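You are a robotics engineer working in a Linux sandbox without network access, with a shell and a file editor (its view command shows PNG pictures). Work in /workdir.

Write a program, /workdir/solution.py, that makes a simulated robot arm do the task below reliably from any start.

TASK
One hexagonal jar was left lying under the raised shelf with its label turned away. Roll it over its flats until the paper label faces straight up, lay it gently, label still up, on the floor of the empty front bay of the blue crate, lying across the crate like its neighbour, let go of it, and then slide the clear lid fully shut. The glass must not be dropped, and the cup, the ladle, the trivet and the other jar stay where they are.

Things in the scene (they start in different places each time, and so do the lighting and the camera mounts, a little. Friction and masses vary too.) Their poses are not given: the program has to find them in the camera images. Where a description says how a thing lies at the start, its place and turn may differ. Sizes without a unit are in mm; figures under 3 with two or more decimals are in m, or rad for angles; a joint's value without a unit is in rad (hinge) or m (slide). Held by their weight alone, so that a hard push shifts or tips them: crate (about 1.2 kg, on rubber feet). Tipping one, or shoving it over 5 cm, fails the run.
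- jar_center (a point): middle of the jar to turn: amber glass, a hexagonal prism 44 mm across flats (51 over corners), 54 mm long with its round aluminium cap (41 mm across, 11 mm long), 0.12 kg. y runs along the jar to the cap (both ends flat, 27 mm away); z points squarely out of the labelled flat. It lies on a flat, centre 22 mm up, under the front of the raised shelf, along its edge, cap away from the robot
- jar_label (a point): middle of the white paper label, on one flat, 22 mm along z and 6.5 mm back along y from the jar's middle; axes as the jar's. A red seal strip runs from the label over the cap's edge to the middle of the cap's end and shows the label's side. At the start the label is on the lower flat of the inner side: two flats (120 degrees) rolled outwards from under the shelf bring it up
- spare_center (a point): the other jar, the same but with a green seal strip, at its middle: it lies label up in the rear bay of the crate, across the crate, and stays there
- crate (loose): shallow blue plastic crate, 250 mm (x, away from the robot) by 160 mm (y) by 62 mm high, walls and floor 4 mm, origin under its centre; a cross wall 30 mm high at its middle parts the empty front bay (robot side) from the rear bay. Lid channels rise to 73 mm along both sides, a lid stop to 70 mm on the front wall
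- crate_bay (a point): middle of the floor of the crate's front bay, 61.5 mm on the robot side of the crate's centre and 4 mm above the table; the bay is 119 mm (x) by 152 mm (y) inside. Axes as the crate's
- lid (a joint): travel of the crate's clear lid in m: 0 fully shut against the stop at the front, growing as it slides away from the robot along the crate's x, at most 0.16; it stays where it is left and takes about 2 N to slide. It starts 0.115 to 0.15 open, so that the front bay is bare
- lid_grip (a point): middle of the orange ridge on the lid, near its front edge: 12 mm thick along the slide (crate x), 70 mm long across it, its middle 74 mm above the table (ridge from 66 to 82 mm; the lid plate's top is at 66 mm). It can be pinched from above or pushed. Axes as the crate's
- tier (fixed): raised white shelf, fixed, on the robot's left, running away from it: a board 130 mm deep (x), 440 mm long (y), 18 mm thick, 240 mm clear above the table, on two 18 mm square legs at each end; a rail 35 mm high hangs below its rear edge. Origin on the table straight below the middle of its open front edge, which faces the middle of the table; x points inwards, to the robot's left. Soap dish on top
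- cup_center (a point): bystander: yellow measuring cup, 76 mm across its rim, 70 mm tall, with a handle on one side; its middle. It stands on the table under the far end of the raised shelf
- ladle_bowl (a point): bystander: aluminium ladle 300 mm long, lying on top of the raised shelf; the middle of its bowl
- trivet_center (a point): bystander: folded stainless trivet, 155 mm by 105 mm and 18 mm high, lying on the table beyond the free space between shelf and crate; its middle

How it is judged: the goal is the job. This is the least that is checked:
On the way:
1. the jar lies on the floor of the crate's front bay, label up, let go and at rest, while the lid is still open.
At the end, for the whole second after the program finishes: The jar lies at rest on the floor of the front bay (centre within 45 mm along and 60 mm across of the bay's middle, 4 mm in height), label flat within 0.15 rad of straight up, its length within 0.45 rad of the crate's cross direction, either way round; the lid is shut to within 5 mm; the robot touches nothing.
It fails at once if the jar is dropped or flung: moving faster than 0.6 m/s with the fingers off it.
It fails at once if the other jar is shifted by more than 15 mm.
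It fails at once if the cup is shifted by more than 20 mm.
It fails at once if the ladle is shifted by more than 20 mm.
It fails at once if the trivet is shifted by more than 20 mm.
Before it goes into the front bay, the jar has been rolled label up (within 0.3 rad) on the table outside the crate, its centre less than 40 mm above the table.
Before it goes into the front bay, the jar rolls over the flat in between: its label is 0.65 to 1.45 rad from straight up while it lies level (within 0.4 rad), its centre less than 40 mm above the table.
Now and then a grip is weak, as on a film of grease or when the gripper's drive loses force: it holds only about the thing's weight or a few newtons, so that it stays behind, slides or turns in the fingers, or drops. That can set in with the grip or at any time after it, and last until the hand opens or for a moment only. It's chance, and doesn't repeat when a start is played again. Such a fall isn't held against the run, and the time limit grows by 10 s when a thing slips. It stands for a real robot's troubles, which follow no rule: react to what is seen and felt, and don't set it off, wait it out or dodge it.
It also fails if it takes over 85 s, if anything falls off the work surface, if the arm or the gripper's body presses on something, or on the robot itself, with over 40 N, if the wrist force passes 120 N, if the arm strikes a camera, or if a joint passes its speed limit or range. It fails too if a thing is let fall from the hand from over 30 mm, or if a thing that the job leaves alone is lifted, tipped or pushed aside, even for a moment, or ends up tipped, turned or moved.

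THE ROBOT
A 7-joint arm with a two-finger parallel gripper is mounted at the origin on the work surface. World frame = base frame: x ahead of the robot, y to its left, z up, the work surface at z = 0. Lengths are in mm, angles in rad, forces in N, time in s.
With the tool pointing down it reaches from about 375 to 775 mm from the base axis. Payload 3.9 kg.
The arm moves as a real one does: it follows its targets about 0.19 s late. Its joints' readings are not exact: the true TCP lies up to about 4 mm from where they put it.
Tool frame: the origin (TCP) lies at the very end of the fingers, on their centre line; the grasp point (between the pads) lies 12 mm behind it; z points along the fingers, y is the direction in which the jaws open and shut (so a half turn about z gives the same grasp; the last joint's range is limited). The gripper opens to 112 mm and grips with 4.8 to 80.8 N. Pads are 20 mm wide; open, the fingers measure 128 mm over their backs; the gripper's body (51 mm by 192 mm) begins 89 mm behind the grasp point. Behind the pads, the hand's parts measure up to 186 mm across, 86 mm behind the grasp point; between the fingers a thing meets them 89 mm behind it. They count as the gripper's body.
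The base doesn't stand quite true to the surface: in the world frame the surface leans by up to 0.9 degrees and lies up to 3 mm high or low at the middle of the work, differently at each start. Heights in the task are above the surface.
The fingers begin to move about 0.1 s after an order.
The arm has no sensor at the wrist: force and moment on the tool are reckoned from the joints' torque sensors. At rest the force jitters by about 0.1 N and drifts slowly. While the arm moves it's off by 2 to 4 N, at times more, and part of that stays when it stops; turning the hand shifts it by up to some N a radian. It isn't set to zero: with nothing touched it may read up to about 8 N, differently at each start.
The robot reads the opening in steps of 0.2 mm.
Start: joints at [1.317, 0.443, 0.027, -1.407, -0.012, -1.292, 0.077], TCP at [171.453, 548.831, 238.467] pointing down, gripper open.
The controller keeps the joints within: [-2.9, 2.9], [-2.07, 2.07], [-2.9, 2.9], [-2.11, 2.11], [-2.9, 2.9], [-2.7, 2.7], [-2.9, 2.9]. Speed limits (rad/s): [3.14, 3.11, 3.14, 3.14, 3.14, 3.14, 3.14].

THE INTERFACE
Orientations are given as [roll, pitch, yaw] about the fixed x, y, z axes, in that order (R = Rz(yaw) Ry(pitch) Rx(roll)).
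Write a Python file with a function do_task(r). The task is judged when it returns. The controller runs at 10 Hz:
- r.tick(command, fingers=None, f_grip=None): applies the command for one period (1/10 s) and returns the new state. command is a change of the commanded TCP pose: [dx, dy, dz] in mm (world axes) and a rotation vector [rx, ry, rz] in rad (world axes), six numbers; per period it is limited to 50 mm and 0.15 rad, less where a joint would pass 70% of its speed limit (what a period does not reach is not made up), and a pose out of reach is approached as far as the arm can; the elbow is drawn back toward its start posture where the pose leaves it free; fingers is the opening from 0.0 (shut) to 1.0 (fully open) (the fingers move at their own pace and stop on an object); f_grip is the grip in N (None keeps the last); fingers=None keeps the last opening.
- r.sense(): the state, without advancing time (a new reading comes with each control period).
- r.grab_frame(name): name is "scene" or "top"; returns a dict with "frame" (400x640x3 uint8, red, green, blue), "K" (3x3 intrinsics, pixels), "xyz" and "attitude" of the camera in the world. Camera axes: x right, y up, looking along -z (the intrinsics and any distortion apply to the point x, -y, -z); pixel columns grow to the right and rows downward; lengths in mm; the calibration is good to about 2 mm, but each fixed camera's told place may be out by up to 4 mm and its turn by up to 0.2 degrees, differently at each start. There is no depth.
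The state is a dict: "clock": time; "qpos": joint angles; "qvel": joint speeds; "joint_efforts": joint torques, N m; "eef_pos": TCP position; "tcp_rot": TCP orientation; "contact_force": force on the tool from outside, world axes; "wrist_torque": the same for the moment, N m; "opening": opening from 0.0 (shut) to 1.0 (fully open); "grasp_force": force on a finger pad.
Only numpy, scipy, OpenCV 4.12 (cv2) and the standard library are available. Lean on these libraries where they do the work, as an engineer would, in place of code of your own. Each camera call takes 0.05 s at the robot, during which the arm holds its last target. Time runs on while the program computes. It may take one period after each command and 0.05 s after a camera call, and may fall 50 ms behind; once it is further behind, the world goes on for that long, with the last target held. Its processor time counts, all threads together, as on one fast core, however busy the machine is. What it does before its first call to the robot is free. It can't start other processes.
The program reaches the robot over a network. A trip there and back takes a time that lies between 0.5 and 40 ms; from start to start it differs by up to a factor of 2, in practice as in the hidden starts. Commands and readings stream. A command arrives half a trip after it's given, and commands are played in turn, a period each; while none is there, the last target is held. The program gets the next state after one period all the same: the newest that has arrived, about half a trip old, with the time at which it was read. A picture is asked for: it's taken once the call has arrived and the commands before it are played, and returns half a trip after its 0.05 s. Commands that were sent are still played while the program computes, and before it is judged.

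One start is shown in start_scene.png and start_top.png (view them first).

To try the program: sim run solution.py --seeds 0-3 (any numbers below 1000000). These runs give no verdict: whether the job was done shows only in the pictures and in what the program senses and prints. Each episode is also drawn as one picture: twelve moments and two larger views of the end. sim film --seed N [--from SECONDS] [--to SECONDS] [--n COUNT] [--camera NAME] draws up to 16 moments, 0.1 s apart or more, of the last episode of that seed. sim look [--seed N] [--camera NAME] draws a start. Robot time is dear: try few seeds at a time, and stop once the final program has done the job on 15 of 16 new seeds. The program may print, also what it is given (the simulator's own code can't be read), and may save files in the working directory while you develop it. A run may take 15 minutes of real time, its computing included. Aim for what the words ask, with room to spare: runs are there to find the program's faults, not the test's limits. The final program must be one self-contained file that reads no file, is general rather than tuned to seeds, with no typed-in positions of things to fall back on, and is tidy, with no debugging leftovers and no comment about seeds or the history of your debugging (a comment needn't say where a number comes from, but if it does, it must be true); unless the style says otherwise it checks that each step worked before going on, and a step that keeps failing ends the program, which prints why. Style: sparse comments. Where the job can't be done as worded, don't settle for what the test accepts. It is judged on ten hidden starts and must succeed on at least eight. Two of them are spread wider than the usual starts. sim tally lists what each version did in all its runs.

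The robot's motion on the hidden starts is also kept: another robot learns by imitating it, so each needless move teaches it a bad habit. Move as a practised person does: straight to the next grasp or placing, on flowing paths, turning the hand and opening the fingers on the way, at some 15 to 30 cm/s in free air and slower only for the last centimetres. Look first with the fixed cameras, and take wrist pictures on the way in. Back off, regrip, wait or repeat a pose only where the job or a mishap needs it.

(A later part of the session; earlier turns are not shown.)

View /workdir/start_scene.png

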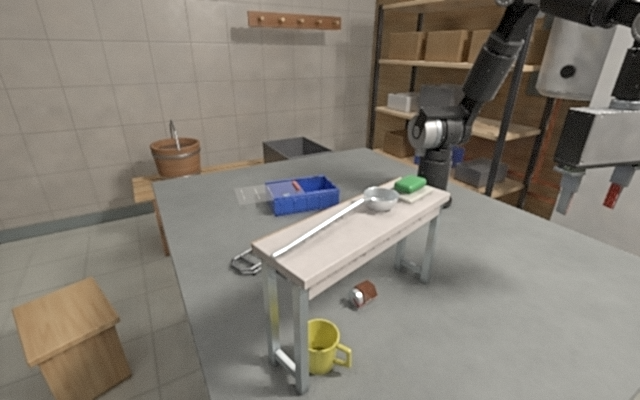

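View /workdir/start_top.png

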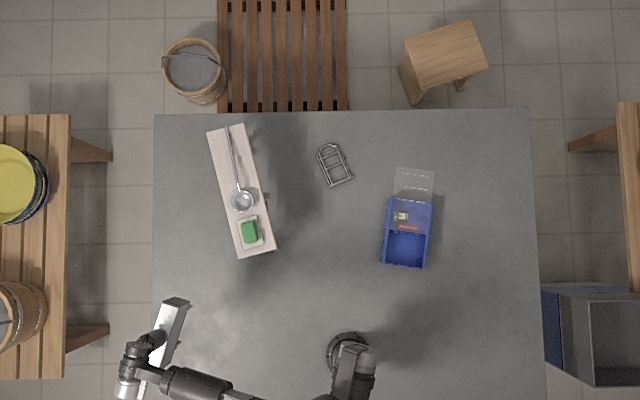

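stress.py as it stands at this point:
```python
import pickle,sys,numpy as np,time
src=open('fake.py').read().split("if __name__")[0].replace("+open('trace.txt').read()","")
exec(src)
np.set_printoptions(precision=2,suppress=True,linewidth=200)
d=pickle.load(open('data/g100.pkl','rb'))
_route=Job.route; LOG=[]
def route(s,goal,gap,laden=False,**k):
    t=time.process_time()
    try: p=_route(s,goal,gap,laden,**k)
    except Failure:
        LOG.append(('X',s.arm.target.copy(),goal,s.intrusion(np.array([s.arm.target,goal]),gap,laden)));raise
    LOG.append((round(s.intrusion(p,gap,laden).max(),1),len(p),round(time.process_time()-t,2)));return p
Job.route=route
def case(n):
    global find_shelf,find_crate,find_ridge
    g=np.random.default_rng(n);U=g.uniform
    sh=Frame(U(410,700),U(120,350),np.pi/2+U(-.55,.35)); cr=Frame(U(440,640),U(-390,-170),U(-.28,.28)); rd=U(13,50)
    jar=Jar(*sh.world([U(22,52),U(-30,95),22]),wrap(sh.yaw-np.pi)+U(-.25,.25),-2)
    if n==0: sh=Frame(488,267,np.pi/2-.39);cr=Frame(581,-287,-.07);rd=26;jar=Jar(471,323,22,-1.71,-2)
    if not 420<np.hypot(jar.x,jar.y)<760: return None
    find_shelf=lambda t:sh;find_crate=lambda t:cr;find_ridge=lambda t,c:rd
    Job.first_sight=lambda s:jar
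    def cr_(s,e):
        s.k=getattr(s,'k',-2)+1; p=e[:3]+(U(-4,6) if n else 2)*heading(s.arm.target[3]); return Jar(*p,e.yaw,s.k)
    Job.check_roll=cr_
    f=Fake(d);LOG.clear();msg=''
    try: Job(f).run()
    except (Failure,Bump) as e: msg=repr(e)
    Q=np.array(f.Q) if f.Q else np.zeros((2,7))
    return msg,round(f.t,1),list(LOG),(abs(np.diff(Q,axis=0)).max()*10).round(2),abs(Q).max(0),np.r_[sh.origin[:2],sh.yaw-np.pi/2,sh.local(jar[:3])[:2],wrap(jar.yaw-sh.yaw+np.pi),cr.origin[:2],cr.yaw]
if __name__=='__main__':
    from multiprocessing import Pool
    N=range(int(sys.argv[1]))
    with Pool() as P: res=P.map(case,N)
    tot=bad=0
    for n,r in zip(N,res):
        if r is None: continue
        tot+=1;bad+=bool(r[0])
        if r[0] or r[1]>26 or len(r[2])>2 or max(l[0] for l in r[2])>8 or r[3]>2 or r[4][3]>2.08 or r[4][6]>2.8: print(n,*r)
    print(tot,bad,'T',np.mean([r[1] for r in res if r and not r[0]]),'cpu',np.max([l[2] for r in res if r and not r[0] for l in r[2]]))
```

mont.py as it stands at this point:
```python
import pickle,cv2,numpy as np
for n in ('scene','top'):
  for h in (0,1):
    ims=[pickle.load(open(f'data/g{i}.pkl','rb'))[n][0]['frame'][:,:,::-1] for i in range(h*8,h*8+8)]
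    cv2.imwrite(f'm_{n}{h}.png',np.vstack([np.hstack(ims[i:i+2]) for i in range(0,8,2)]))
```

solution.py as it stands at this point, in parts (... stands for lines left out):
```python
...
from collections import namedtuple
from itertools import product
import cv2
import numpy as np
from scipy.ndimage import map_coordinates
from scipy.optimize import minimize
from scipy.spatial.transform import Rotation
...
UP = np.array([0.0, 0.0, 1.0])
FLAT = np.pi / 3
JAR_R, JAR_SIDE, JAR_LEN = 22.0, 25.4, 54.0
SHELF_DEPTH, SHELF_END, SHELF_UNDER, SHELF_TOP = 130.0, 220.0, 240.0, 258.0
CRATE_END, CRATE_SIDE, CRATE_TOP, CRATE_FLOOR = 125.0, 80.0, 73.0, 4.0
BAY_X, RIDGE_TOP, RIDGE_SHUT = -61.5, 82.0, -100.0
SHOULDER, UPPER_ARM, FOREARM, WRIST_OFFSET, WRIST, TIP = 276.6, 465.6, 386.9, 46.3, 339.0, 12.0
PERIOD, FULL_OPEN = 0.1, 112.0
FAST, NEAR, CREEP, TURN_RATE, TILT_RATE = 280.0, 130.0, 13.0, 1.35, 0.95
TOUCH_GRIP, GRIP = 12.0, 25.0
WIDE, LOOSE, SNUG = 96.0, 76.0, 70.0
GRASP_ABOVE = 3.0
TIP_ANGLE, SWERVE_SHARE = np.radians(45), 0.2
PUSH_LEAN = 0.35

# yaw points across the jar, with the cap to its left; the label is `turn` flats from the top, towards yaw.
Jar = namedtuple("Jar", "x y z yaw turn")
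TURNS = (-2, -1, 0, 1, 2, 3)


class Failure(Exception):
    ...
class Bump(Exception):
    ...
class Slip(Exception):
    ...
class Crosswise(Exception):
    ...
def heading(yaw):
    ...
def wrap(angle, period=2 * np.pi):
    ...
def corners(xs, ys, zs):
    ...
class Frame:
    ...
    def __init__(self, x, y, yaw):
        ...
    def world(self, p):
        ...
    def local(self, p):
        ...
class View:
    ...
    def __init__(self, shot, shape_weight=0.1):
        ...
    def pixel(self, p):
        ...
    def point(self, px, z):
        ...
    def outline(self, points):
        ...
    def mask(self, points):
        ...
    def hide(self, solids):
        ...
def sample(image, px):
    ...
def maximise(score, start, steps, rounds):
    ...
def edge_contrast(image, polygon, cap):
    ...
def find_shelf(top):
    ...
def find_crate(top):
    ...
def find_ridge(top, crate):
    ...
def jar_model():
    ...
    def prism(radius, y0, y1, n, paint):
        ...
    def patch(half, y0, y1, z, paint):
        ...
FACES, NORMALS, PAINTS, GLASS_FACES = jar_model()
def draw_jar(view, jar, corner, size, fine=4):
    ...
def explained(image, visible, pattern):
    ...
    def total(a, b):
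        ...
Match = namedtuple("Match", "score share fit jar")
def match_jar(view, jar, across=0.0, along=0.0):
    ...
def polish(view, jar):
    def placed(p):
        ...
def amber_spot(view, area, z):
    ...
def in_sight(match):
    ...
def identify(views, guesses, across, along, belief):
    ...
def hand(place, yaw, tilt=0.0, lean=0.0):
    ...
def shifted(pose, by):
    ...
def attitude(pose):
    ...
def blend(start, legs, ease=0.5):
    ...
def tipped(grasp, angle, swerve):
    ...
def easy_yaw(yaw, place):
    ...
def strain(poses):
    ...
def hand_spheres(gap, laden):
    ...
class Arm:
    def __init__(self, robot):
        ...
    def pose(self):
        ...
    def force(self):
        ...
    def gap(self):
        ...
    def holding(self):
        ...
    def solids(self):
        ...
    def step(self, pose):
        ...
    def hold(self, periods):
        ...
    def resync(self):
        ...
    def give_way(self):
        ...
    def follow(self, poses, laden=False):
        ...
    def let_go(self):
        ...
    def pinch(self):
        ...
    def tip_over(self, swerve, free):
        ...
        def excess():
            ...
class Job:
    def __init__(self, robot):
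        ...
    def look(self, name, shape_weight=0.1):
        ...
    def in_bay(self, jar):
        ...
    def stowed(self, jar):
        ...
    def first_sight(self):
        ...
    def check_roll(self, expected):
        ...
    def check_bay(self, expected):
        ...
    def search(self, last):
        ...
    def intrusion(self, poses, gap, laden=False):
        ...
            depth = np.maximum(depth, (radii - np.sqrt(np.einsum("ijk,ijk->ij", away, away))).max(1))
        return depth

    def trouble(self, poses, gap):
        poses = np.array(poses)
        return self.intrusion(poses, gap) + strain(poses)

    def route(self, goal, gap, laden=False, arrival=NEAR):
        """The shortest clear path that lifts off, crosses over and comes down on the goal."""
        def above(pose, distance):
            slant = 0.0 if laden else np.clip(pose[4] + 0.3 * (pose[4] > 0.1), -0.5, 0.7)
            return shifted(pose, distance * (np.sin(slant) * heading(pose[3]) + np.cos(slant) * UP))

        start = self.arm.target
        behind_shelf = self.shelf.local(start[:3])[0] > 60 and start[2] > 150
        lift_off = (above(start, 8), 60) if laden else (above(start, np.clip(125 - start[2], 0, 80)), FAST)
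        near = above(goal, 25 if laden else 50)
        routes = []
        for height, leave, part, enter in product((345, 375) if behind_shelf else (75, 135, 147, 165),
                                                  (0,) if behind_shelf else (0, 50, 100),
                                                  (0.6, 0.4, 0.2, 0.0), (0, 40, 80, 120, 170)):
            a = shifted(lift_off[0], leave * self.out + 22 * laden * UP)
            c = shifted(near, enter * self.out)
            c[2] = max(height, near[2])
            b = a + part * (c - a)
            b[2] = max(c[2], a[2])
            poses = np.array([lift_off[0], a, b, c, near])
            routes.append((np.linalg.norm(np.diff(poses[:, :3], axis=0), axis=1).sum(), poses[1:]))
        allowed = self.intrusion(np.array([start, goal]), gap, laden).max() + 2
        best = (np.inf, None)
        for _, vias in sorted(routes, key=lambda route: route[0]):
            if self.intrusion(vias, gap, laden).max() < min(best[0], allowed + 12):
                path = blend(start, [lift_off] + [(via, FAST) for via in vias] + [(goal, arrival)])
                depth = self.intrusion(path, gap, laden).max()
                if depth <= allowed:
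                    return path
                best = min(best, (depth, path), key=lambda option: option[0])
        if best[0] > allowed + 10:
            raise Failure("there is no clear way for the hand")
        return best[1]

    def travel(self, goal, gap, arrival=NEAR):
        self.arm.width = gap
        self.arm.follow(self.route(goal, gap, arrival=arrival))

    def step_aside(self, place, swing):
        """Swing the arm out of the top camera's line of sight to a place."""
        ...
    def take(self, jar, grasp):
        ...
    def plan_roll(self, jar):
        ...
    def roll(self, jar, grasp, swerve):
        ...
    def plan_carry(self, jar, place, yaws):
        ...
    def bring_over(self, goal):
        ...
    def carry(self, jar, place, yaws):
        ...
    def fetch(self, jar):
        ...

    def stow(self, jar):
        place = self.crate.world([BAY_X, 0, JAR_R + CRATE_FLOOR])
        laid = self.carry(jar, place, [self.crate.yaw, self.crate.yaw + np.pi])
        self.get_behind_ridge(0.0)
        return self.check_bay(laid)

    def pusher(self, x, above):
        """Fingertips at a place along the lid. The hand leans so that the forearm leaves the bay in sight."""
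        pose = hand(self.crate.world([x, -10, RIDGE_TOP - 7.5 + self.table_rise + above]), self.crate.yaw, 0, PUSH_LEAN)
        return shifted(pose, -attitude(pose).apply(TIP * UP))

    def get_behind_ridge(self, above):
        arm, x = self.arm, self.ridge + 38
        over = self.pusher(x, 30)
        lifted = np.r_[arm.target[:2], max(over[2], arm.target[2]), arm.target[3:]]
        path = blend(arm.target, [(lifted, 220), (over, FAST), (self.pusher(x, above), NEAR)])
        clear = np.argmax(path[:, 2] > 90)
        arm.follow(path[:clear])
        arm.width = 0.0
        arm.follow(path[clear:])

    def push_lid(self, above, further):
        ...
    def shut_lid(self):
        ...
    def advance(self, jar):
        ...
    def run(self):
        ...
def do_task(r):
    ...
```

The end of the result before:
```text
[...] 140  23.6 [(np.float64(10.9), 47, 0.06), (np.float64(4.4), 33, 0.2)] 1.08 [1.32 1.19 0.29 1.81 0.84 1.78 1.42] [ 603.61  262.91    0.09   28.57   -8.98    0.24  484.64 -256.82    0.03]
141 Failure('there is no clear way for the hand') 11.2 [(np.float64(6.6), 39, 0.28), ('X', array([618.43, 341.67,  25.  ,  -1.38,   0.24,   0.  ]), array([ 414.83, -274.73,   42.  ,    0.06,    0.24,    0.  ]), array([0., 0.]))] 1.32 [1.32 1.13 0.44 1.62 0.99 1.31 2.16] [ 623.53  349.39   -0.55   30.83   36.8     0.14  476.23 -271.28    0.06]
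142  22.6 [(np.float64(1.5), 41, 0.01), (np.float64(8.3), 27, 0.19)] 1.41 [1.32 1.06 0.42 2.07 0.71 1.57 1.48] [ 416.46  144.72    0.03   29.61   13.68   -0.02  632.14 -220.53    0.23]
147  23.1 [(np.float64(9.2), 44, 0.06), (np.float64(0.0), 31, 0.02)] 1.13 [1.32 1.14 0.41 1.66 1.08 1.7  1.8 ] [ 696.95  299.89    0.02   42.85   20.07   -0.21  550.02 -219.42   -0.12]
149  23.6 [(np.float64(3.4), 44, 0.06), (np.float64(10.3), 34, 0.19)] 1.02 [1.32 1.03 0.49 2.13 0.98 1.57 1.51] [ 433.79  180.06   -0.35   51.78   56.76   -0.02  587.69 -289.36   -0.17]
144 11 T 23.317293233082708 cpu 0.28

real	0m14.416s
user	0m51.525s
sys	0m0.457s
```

```bash
cd /workdir && cat > st2.py <<'EOF'
import sys
exec(open('stress.py').read().split("if __name__=='__main__':\n    from")[0])
src=open('solution.py').read()
def route(s,goal,gap,laden=False,**k):
    import textwrap
    i=src.index('    def route');j=src.index('    def travel')
    ns=dict(globals());exec(textwrap.dedent(src[i:j]).replace('allowed + 10','allowed + 100').replace('allowed + 12','allowed + 100'),ns)
    p=ns['route'](s,goal,gap,laden,**k)
    dd=s.intrusion(p,gap,laden)
    if dd.max()>6:
        ob=s.obstacles;i=dd.argmax();w=[]
        for o in ob: s.obstacles=[o];w.append(s.intrusion(p[i:i+1],gap,laden)[0])
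        s.obstacles=ob
        print('laden',laden,'n',len(p),'at',i,'obst',np.argmax(w),round(dd.max(),1),'local',s.shelf.local(p[i,:3]),'yaw rel',round(p[i,3]-(s.shelf.yaw-np.pi),2),p[i,4].round(2),'start',s.shelf.local(s.arm.target[:3]),round(s.arm.target[3]-(s.shelf.yaw-np.pi),2),'goal',round(goal[3]-(s.shelf.yaw-np.pi),2),'ends',s.intrusion(np.array([s.arm.target,goal]),gap,laden))
    return p
Job.route=route
for n in map(int,sys.argv[1:]): print(n);case(n)
EOF
python3 st2.py 0 1 11 12 44 74 90 8 10 13 31 82 101 23
```

```text
0
laden False n 43 at 37 obst 0 10.4 local [24.6  31.89 50.72] yaw rel 0.25 0.44 start [140.34 399.93 250.47] 3.23 goal 0.25 ends [0. 0.]
laden True n 35 at 4 obst 0 12.6 local [-36.23   8.33  40.27] yaw rel 0.55 0.24 start [-1.36  8.33 25.  ] 0.55 goal 1.89 ends [0. 0.]
1
laden True n 35 at 4 obst 0 13.4 local [-46.09   6.61  40.25] yaw rel 0.61 0.21 start [-11.27   6.61  25.  ] 0.61 goal 1.95 ends [0. 0.]
11
laden False n 40 at 35 obst 0 6.5 local [14.27 85.44 39.88] yaw rel 0.26 0.38 start [311.61 278.54 250.47] 2.85 goal 0.26 ends [0. 0.]
laden True n 36 at 4 obst 0 13.1 local [-52.61  61.09  40.25] yaw rel 0.56 0.15 start [-17.8   61.09  25.  ] 0.56 goal 1.82 ends [0. 0.]
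12
laden True n 36 at 4 obst 0 13.9 local [-45.28  53.65  39.43] yaw rel 0.63 0.18 start [-13.56  53.65  25.  ] 0.63 goal 1.8 ends [0. 0.]
44
laden True n 33 at 4 obst 0 13.8 local [-45.79  22.45  39.4 ] yaw rel 0.61 0.18 start [-14.2   22.45  25.  ] 0.61 goal 1.96 ends [0. 0.]
74
laden False n 45 at 39 obst 0 15.2 local [24.99 84.47 49.74] yaw rel 0.34 0.44 start [337.79 478.9  250.47] 2.78 goal 0.34 ends [0.   0.21]
laden True n 30 at 3 obst 0 8.2 local [-23.45  71.98  33.77] yaw rel 0.34 0.18 start [-9.84 71.98 25.  ] 0.34 goal 1.53 ends [0. 0.]
90
laden False n 48 at 42 obst 0 12.4 local [27.19 27.01 50.44] yaw rel -0.25 0.44 start [242.22 367.96 250.47] 2.92 goal -0.25 ends [0. 0.]
8
laden True n 38 at 3 obst 0 8.3 local [-23.99 -36.96  33.88] yaw rel 0.44 0.18 start [-10.06 -36.96  25.  ] 0.44 goal 1.77 ends [0. 0.]
10
laden False n 48 at 42 obst 0 9.9 local [26.53 18.53 50.57] yaw rel 0.23 0.44 start [474.06 431.89 250.47] 2.64 goal 0.23 ends [0. 0.]
13
laden False n 42 at 36 obst 0 11.8 local [ 4.17 79.48 51.23] yaw rel 0.24 0.32 start [315.95 439.9  250.47] 2.66 goal 0.24 ends [0. 0.]
31
laden False n 41 at 36 obst 3 15.2 local [16.12 93.44 41.77] yaw rel -0.1 0.29 start [440.38 476.79 250.47] 2.78 goal -0.1 ends [ 0.  14.9]
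laden True n 26 at 3 obst 0 8.1 local [-40.93  72.2   33.64] yaw rel 0.35 0.09 start [-27.67  72.2   25.  ] 0.35 goal 1.26 ends [0. 0.]
82
laden False n 38 at 32 obst 3 15.5 local [11.85 92.31 52.08] yaw rel -0.18 0.32 start [ 34.81 575.64 250.47] 3.19 goal -0.18 ends [ 0.   13.96]
laden True n 35 at 3 obst 0 8.5 local [-29.62  67.88  33.81] yaw rel 0.42 0.15 start [-15.88  67.88  25.  ] 0.42 goal 2.17 ends [0. 0.]
101
laden False n 43 at 37 obst 0 17.3 local [14.58 94.11 53.13] yaw rel -0.14 0.29 start [421.7  452.03 250.47] 2.68 goal -0.14 ends [ 0.   15.31]
laden True n 34 at 3 obst 0 7.7 local [-37.19  73.93  34.36] yaw rel 0.31 0.12 start [-21.95  73.93  25.  ] 0.31 goal 1.65 ends [0. 0.]
23
laden True n 33 at 3 obst 0 8.4 local [-30.78  38.3   33.76] yaw rel 0.44 0.15 start [-17.2  38.3  25. ] 0.44 goal 2.2 ends [0. 0.]
```

```bash
cd /workdir && cat > st3.py <<'EOF'
import pickle,numpy as np
exec(open('solution.py').read())
ims=[]
for i in list(range(16))+[100]:
    d=pickle.load(open(f'data/g{i}.pkl','rb'))
    class R:
        def sense(s): return d['s']
        def grab_frame(s,n): return d[n][0]
    j=Job(R()); jar=j.first_sight(); top=View(d['top'][0])
    u,v=np.meshgrid(np.arange(240),np.arange(300))
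    P=j.shelf.world(np.stack([80-u*2.,-(400-v*2.)*-1*-1,u*0+10.],-1)*[1,1,1])
    s=np.sign(j.shelf.axes[1][0])
    P=j.shelf.world(np.stack([80-u*2.,s*(400-v*2.),u*0+10.],-1))
    px=np.float32(top.pixel(P)); im=cv2.remap(d['top'][0]['frame'][...,::-1].copy(),px[...,0],px[...,1],cv2.INTER_CUBIC)
    for dep in (0,-100): cv2.line(im,((80-dep)//2,0),((80-dep)//2,300),(0,255,0),1)
    l=j.shelf.local(jar[:3]); cv2.circle(im,(int((80-l[0])/2),int((400-s*l[1])/2)),12,(0,0,255),1)
    cv2.putText(im,f'{i} {j.shelf.yaw-np.pi/2:.2f}',(100,290),0,.5,(0,255,255),1);ims.append(im)
ims.append(ims[0]*0)
cv2.imwrite('z2.png',np.vstack([np.hstack(ims[k:k+6]) for k in (0,6,12)]))
EOF
python3 st3.py
```

View /workdir/z2.png

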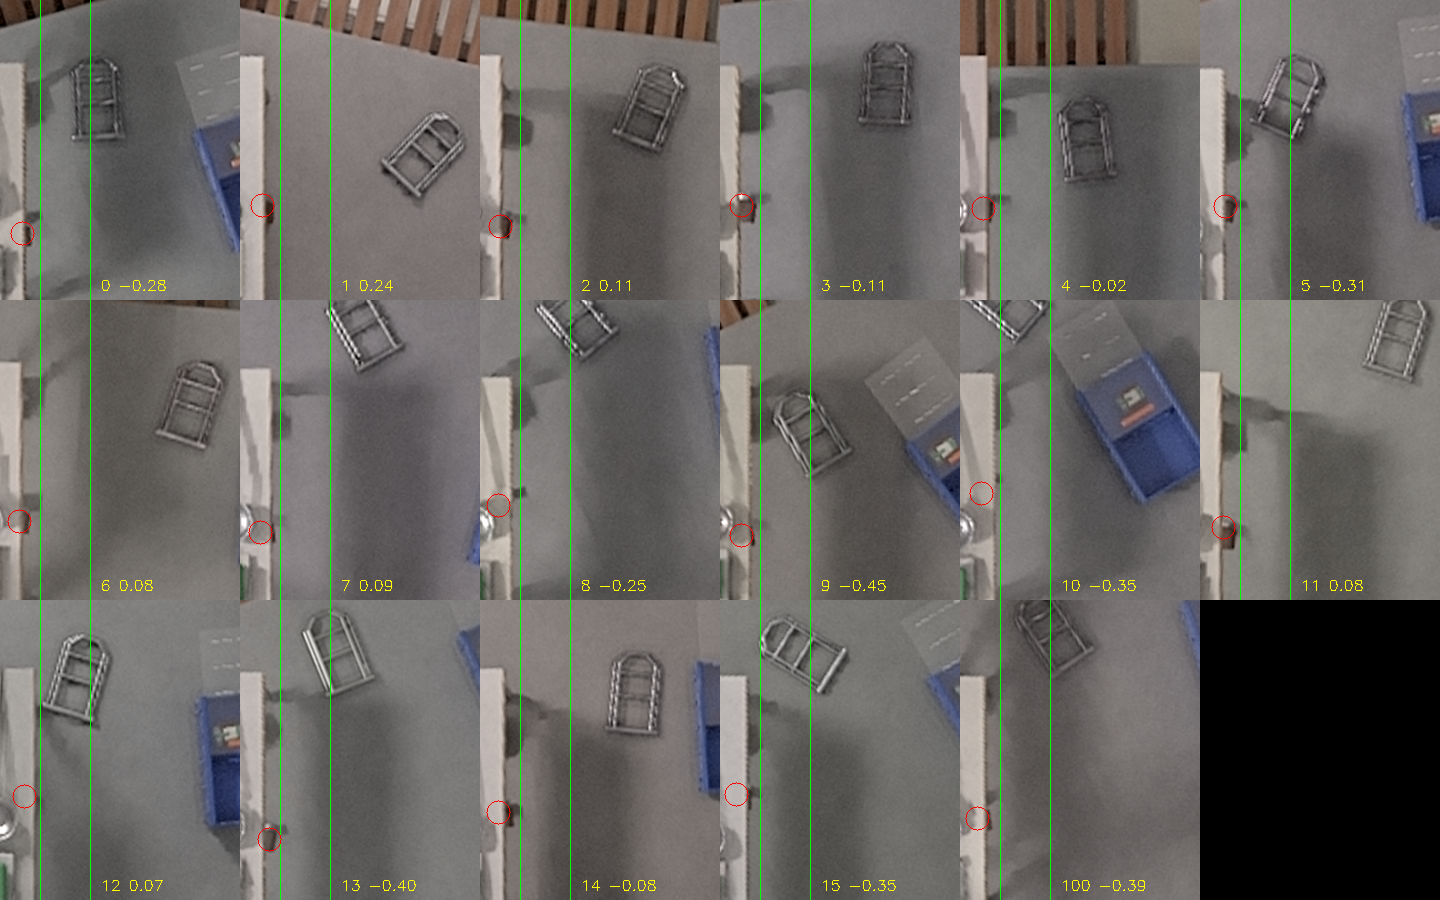

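```bash
cd /workdir && cat > /tmp/e.py <<'EOF'
exec(open('ed.py').read())
rep('''    def route(self''','''    def travel''','''    def stand_off(self, pose, distance, gap):
        """A pose some way back from a grasp, on a flatter line where the shelf leaves no headroom."""
        slants = (np.clip(pose[4] + 0.3 * (pose[4] > 0.1), -0.5, 0.7), 0.9, 1.1, 1.3)
        lines = np.array([[shifted(pose, share * distance * (np.sin(slant) * heading(pose[3]) + np.cos(slant) * UP))
                           for share in (0.25, 0.5, 0.75, 1)] for slant in slants])
        return min(lines, key=lambda line: self.intrusion(line, gap).max() // 4)[-1]

    def route(self, goal, gap, laden=False, arrival=NEAR):
        """The shortest clear path that lifts off, crosses over and comes down on the goal."""
        start = self.arm.target
        behind_shelf = self.shelf.local(start[:3])[0] > 60 and start[2] > 150
        if laden:
            lift_off, near = shifted(start, 8 * UP), shifted(goal, 25 * UP)
            exits = ((0, 22), (50, 22), (100, 22), (70, 0))
        else:
            lift_off = self.stand_off(start, np.clip(125 - start[2], 0, 80), gap)
            near = self.stand_off(goal, 50, gap)
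            exits = ((0, 0),) if behind_shelf else ((0, 0), (50, 0), (100, 0))
        routes = []
        for height, (out, up), part, enter in product((345, 375) if behind_shelf else (75, 135, 147, 165), exits,
                                                      (0.6, 0.4, 0.2, 0.0), (0, 40, 80, 120, 170)):
            a = shifted(lift_off, out * self.out + up * UP)
            c = shifted(near, enter * self.out)
            c[2] = max(height, near[2])
            b = a + part * (c - a)
            b[2] = max(c[2], a[2])
            poses = np.array([lift_off, a, b, c, near])
            routes.append((np.linalg.norm(np.diff(poses[:, :3], axis=0), axis=1).sum(), poses[1:]))
        allowed = self.intrusion(np.array([lift_off if laden else start, goal]), gap, laden).max() + 2
        best = (np.inf, None)
        for _, vias in sorted(routes, key=lambda route: route[0]):
            if self.intrusion(vias, gap, laden).max() < min(best[0], allowed + 12):
                path = blend(start, [(lift_off, 60 if laden else FAST), *[(via, FAST) for via in vias], (goal, arrival)])
                depth = self.intrusion(path, gap, laden).max()
                if depth <= allowed:
                    return path
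                best = min(best, (depth, path), key=lambda option: option[0])
        if best[0] > allowed + 10:
            raise Failure("there is no clear way for the hand")
        return best[1]

''')
save()
EOF
cp solution.py v17.py; python3 /tmp/e.py; sed -i 's/round(s.intrusion(p,gap,laden).max(),1)/round(float(s.intrusion(p,gap,laden).max()),1)/; s/for l in r\[2\])>8/for l in r[2])>10/' stress.py; python3 stress.py 300
```

```text
31  22.3 [(15.2, 41, 0.01), (8.2, 25, 0.03)] 1.21 [1.32 1.16 0.33 1.73 0.66 1.6  1.53] [ 671.92  135.57    0.06   27.3    92.33   -0.1   534.51 -240.97   -0.26]
32  23.3 [(0.0, 43, 0.02), (8.1, 30, 0.04)] 1.35 [1.32 0.98 0.38 2.1  1.09 1.56 1.98] [ 456.47  251.61   -0.21   42.14   73.76   -0.02  504.59 -238.94    0.26]
44  23.2 [(3.5, 42, 0.06), (7.3, 32, 0.04)] 8.4 [1.32 1.33 1.62 2.07 1.24 2.04 1.46] [ 445.54  179.37   -0.18   32.14   54.72    0.06  633.84 -354.29    0.2 ]
53  24.2 [(0.0, 45, 0.05), (2.5, 37, 0.03)] 192.53 [ 1.37  2.64 16.25  6.33 19.17  4.82  2.89] [ 413.23  285.35   -0.25   42.75   94.79    0.13  626.62 -366.94    0.09]
65  23.4 [(4.0, 49, 0.06), (8.7, 26, 0.03)] 1.57 [1.32 0.93 0.49 2.09 0.97 1.54 2.1 ] [ 423.74  239.19   -0.21   23.29  -11.97   -0.24  485.74 -182.82    0.05]
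75  22.6 [(1.2, 41, 0.02), (7.2, 25, 0.03)] 1.23 [1.32 1.05 0.44 2.09 0.85 1.57 1.37] [ 471.85  155.22    0.05   50.42   78.35   -0.24  576.87 -184.7     0.14]
82  23.1 [(15.5, 38, 0.07), (9.0, 34, 0.03)] 1.78 [1.32 1.23 0.49 1.48 0.99 1.8  2.31] [ 699.32  316.6    -0.35   31.16   89.02   -0.18  636.03 -300.11    0.25]
97  23.0 [(2.8, 44, 0.06), (0.0, 31, 0.03)] 3.74 [1.32 1.35 0.84 1.56 1.   2.01 1.67] [ 605.54  219.43   -0.08   23.47   13.76    0.09  635.69 -350.41    0.14]
101  23.3 [(17.3, 43, 0.03), (7.7, 30, 0.04)] 1.4 [1.32 1.21 0.32 1.51 0.69 1.63 1.52] [ 683.62  202.67    0.16   32.92   91.65   -0.14  558.26 -325.25    0.24]
102  22.7 [(15.2, 39, 0.01), (7.8, 29, 0.03)] 1.09 [1.32 0.98 0.38 2.06 0.76 1.53 1.63] [ 456.4   254.77    0.19   38.95   94.15   -0.13  499.45 -239.32   -0.02]
126  24.8 [(0.0, 48, 0.04), (0.9, 38, 0.04)] 7.1 [1.32 1.3  1.39 2.12 1.15 1.9  2.55] [ 411.79  336.6    -0.49   50.21   36.32   -0.19  635.81 -362.93   -0.22]
127  23.3 [(0.0, 43, 0.02), (4.3, 30, 0.04)] 1.72 [1.32 1.3  0.43 2.08 0.99 1.86 1.74] [ 428.12  168.22   -0.28   46.43    3.5    -0.23  622.01 -320.36    0.05]
132  22.8 [(13.0, 40, 0.02), (7.4, 30, 0.03)] 1.26 [1.32 1.   0.37 2.01 1.01 1.55 1.68] [ 451.35  305.07    0.12   50.22   91.27   -0.1   616.47 -206.08    0.06]
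135  22.7 [(0.0, 40, 0.02), (0.0, 29, 0.03)] 5.37 [1.32 1.32 0.99 1.74 0.85 1.87 1.25] [ 568.99  184.57    0.26   37.1    78.79    0.04  637.42 -340.85   -0.18]
149  23.2 [(3.4, 44, 0.06), (3.7, 30, 0.04)] 1.02 [1.32 1.03 0.49 2.13 0.98 1.57 1.51] [ 433.79  180.06   -0.35   51.78   56.76   -0.02  587.69 -289.36   -0.17]
156  23.7 [(2.7, 48, 0.06), (4.9, 28, 0.04)] 1.31 [1.32 0.97 0.45 2.1  1.09 1.62 1.93] [ 450.23  121.03   -0.46   44.05   -2.7    -0.21  454.66 -333.74    0.14]
162  23.0 [(2.0, 40, 0.01), (5.4, 32, 0.03)] 2.1 [1.32 1.81 0.5  2.08 0.72 2.56 1.5 ] [ 430.8   173.67    0.03   28.37   46.58    0.04  602.73 -389.06    0.05]
170  23.0 [(2.4, 40, 0.06), (0.0, 35, 0.03)] 7.36 [1.32 1.35 1.28 1.46 0.92 2.03 1.58] [ 638.35  340.44    0.22   23.66   52.38    0.09  632.91 -349.04    0.27]
173  23.5 [(2.5, 43, 0.06), (6.9, 32, 0.04)] 1.07 [1.32 0.99 0.46 2.12 0.88 1.62 1.56] [ 429.81  236.42   -0.3    28.71   81.16    0.22  538.35 -315.72    0.07]
179  23.4 [(0.0, 43, 0.03), (0.0, 34, 0.04)] 13.57 [1.32 1.37 0.96 1.87 1.38 2.61 1.45] [ 676.24  336.29    0.32   48.35   19.07    0.23  465.65 -228.44   -0.2 ]
214  24.0 [(2.3, 48, 0.06), (7.3, 31, 0.04)] 1.61 [1.32 1.21 0.45 2.1  0.94 1.76 2.07] [ 437.41  216.87   -0.51   22.6    26.75    0.1   620.6  -286.93    0.18]
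219  22.6 [(2.4, 41, 0.06), (1.0, 30, 0.03)] 4.59 [1.32 1.77 0.86 1.67 0.98 2.53 1.52] [ 609.55  187.5     0.18   27.15   60.01   -0.12  637.49 -340.71    0.18]
230  23.2 [(2.7, 43, 0.06), (2.8, 32, 0.03)] 8.94 [1.32 1.73 1.74 1.88 1.38 2.53 1.14] [ 412.4   238.69    0.27   49.03   11.34    0.2   638.61 -301.75    0.24]
244  23.2 [(0.1, 42, 0.02), (7.6, 31, 0.04)] 1.19 [1.32 0.99 0.41 2.08 0.89 1.56 1.75] [ 436.73  222.65   -0.24   26.39   54.92    0.06  570.95 -335.62   -0.26]
257  22.9 [(12.6, 41, 0.01), (7.2, 29, 0.03)] 1.21 [1.32 1.05 0.38 1.57 0.99 1.62 1.86] [ 626.6   314.29   -0.05   41.22   89.86   -0.23  627.74 -181.37   -0.09]
269  23.5 [(0.7, 43, 0.02), (5.3, 34, 0.04)] 3.3 [1.32 1.78 0.91 2.02 1.08 2.54 2.05] [ 500.09  222.84   -0.33   38.55   69.67   -0.02  616.54 -363.44    0.2 ]
297  23.1 [(0.1, 42, 0.03), (2.7, 31, 0.03)] 0.86 [1.32 1.05 0.47 2.12 0.82 1.56 1.37] [ 431.62  183.34   -0.28   37.07   83.72    0.16  500.87 -358.65   -0.26]
299  23.0 [(15.9, 44, 0.01), (7.1, 29, 0.04)] 1.46 [1.32 0.95 0.57 1.74 0.99 1.51 2.37] [ 616.48  207.97   -0.52   27.29   94.78   -0.24  583.94 -250.44    0.  ]
281 0 T 23.09750889679715 cpu 0.29
```

```bash
cd /workdir && cat > /tmp/e.py <<'EOF'
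exec(open('ed.py').read())
sub("PUSH_LEAN = 0.35\n","PUSH_LEANS = (0.35, 0.25, 0.1, -0.1, -0.3)\n")
rep('''    def pusher(self''','''    def get_behind_ridge''','''    def pusher(self, x, above):
        """Fingertips at a place along the lid. If reach allows, the hand leans so that the bay stays in sight."""
        def leant(x, above, lean):
            tip = self.crate.world([x, -10, RIDGE_TOP - 7.5 + self.table_rise + above])
            pose = hand(tip, self.crate.yaw, 0, lean)
            return shifted(pose, -attitude(pose).apply(TIP * UP))

        farthest = np.array([leant(self.ridge + 38, 30, lean) for lean in PUSH_LEANS])
        return leant(x, above, PUSH_LEANS[np.argmin(strain(farthest) // 3)])

''')
sub('''                path = blend(start, [(lift_off, 60 if laden else FAST), *[(via, FAST) for via in vias], (goal, arrival)])
''','''                legs = [(lift_off, 60 if laden else FAST)] + [(via, FAST) for via in vias] + [(goal, arrival)]
                path = blend(start, legs)
''')
save()
EOF
python3 /tmp/e.py; python3 stress.py 300 | awk '{print}' | cut -c1-220; cat > st4.py <<'EOF'
import pickle,numpy as np
exec(open('solution.py').read())
for i in list(range(16))+[100]:
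    d=pickle.load(open(f'data/g{i}.pkl','rb'))
    class R:
        def sense(s): return d['s']
        def grab_frame(s,n): return d[n][0]
    j=Job(R()); print(i,j.pusher(0,0)[5],end='; ')
EOF
python3 st4.py
```

```text
31  22.3 [(15.2, 41, 0.01), (8.2, 25, 0.03)] 1.21 [1.32 1.16 0.33 1.73 0.66 1.6  1.53] [ 671.92  135.57    0.06   27.3    92.33   -0.1   534.51 -240.97   -0.26]
32  23.3 [(0.0, 43, 0.02), (8.1, 30, 0.04)] 1.35 [1.32 0.98 0.38 2.1  1.09 1.56 1.98] [ 456.47  251.61   -0.21   42.14   73.76   -0.02  504.59 -238.94    0.26]
53  24.2 [(0.0, 45, 0.05), (2.5, 37, 0.03)] 0.92 [1.32 1.11 0.39 2.11 1.03 1.63 1.6 ] [ 413.23  285.35   -0.25   42.75   94.79    0.13  626.62 -366.94    0.09]
65  23.4 [(4.0, 49, 0.07), (8.7, 26, 0.03)] 1.57 [1.32 0.93 0.49 2.09 0.97 1.54 2.1 ] [ 423.74  239.19   -0.21   23.29  -11.97   -0.24  485.74 -182.82    0.05]
75  22.6 [(1.2, 41, 0.02), (7.2, 25, 0.03)] 1.23 [1.32 1.05 0.44 2.09 0.85 1.57 1.37] [ 471.85  155.22    0.05   50.42   78.35   -0.24  576.87 -184.7     0.14]
82  23.1 [(15.5, 38, 0.07), (9.0, 34, 0.03)] 1.39 [1.32 1.12 0.49 1.48 0.99 1.62 2.31] [ 699.32  316.6    -0.35   31.16   89.02   -0.18  636.03 -300.11    0.25]
101  23.3 [(17.3, 43, 0.03), (7.7, 30, 0.03)] 1.4 [1.32 1.21 0.32 1.51 0.69 1.63 1.52] [ 683.62  202.67    0.16   32.92   91.65   -0.14  558.26 -325.25    0.24]
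102  22.7 [(15.2, 39, 0.01), (7.8, 29, 0.03)] 1.09 [1.32 0.98 0.38 2.06 0.76 1.53 1.63] [ 456.4   254.77    0.19   38.95   94.15   -0.13  499.45 -239.32   -0.02]
126  24.7 [(0.0, 48, 0.04), (0.9, 38, 0.04)] 1.34 [1.32 1.17 0.66 2.12 1.15 1.77 2.55] [ 411.79  336.6    -0.49   50.21   36.32   -0.19  635.81 -362.93   -0.22]
127  23.3 [(0.0, 43, 0.02), (4.3, 30, 0.04)] 1.17 [1.32 1.07 0.43 2.08 0.99 1.57 1.74] [ 428.12  168.22   -0.28   46.43    3.5    -0.23  622.01 -320.36    0.05]
132  22.8 [(13.0, 40, 0.02), (7.4, 30, 0.03)] 1.26 [1.32 1.   0.37 2.01 1.01 1.55 1.68] [ 451.35  305.07    0.12   50.22   91.27   -0.1   616.47 -206.08    0.06]
149  23.2 [(3.4, 44, 0.06), (3.7, 30, 0.04)] 1.02 [1.32 1.03 0.49 2.13 0.98 1.57 1.51] [ 433.79  180.06   -0.35   51.78   56.76   -0.02  587.69 -289.36   -0.17]
156  23.7 [(2.7, 48, 0.06), (4.9, 28, 0.04)] 1.31 [1.32 0.97 0.45 2.1  1.09 1.62 1.93] [ 450.23  121.03   -0.46   44.05   -2.7    -0.21  454.66 -333.74    0.14]
162  23.0 [(2.0, 40, 0.01), (5.4, 32, 0.03)] 0.98 [1.32 1.06 0.42 2.08 0.72 1.54 1.5 ] [ 430.8   173.67    0.03   28.37   46.58    0.04  602.73 -389.06    0.05]
173  23.5 [(2.5, 43, 0.06), (6.9, 32, 0.04)] 1.07 [1.32 0.99 0.46 2.12 0.88 1.62 1.56] [ 429.81  236.42   -0.3    28.71   81.16    0.22  538.35 -315.72    0.07]
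179  23.4 [(0.0, 43, 0.03), (0.0, 34, 0.04)] 13.57 [1.32 1.37 0.96 1.87 1.38 2.61 1.45] [ 676.24  336.29    0.32   48.35   19.07    0.23  465.65 -228.44   -0.2 ]
214  24.0 [(2.3, 48, 0.06), (7.3, 31, 0.04)] 1.45 [1.32 1.12 0.45 2.1  0.94 1.6  2.07] [ 437.41  216.87   -0.51   22.6    26.75    0.1   620.6  -286.93    0.18]
244  23.2 [(0.1, 42, 0.03), (7.6, 31, 0.04)] 1.19 [1.32 0.99 0.41 2.08 0.89 1.56 1.75] [ 436.73  222.65   -0.24   26.39   54.92    0.06  570.95 -335.62   -0.26]
257  22.9 [(12.6, 41, 0.01), (7.2, 29, 0.03)] 1.21 [1.32 1.05 0.38 1.57 0.99 1.62 1.86] [ 626.6   314.29   -0.05   41.22   89.86   -0.23  627.74 -181.37   -0.09]
297  23.1 [(0.1, 42, 0.03), (2.7, 31, 0.03)] 0.86 [1.32 1.05 0.47 2.12 0.82 1.56 1.37] [ 431.62  183.34   -0.28   37.07   83.72    0.16  500.87 -358.65   -0.26]
299  23.0 [(15.9, 44, 0.01), (7.1, 29, 0.04)] 1.46 [1.32 0.95 0.57 1.74 0.99 1.51 2.37] [ 616.48  207.97   -0.52   27.29   94.78   -0.24  583.94 -250.44    0.  ]
281 0 T 23.09715302491103 cpu 0.28
0 0.35; 1 0.35; 2 0.35; 3 0.35; 4 0.35; 5 0.35; 6 0.35; 7 0.35; 8 0.35; 9 0.35; 10 0.35; 11 0.35; 12 0.35; 13 0.35; 14 0.35; 15 0.35; 100 0.35;
```

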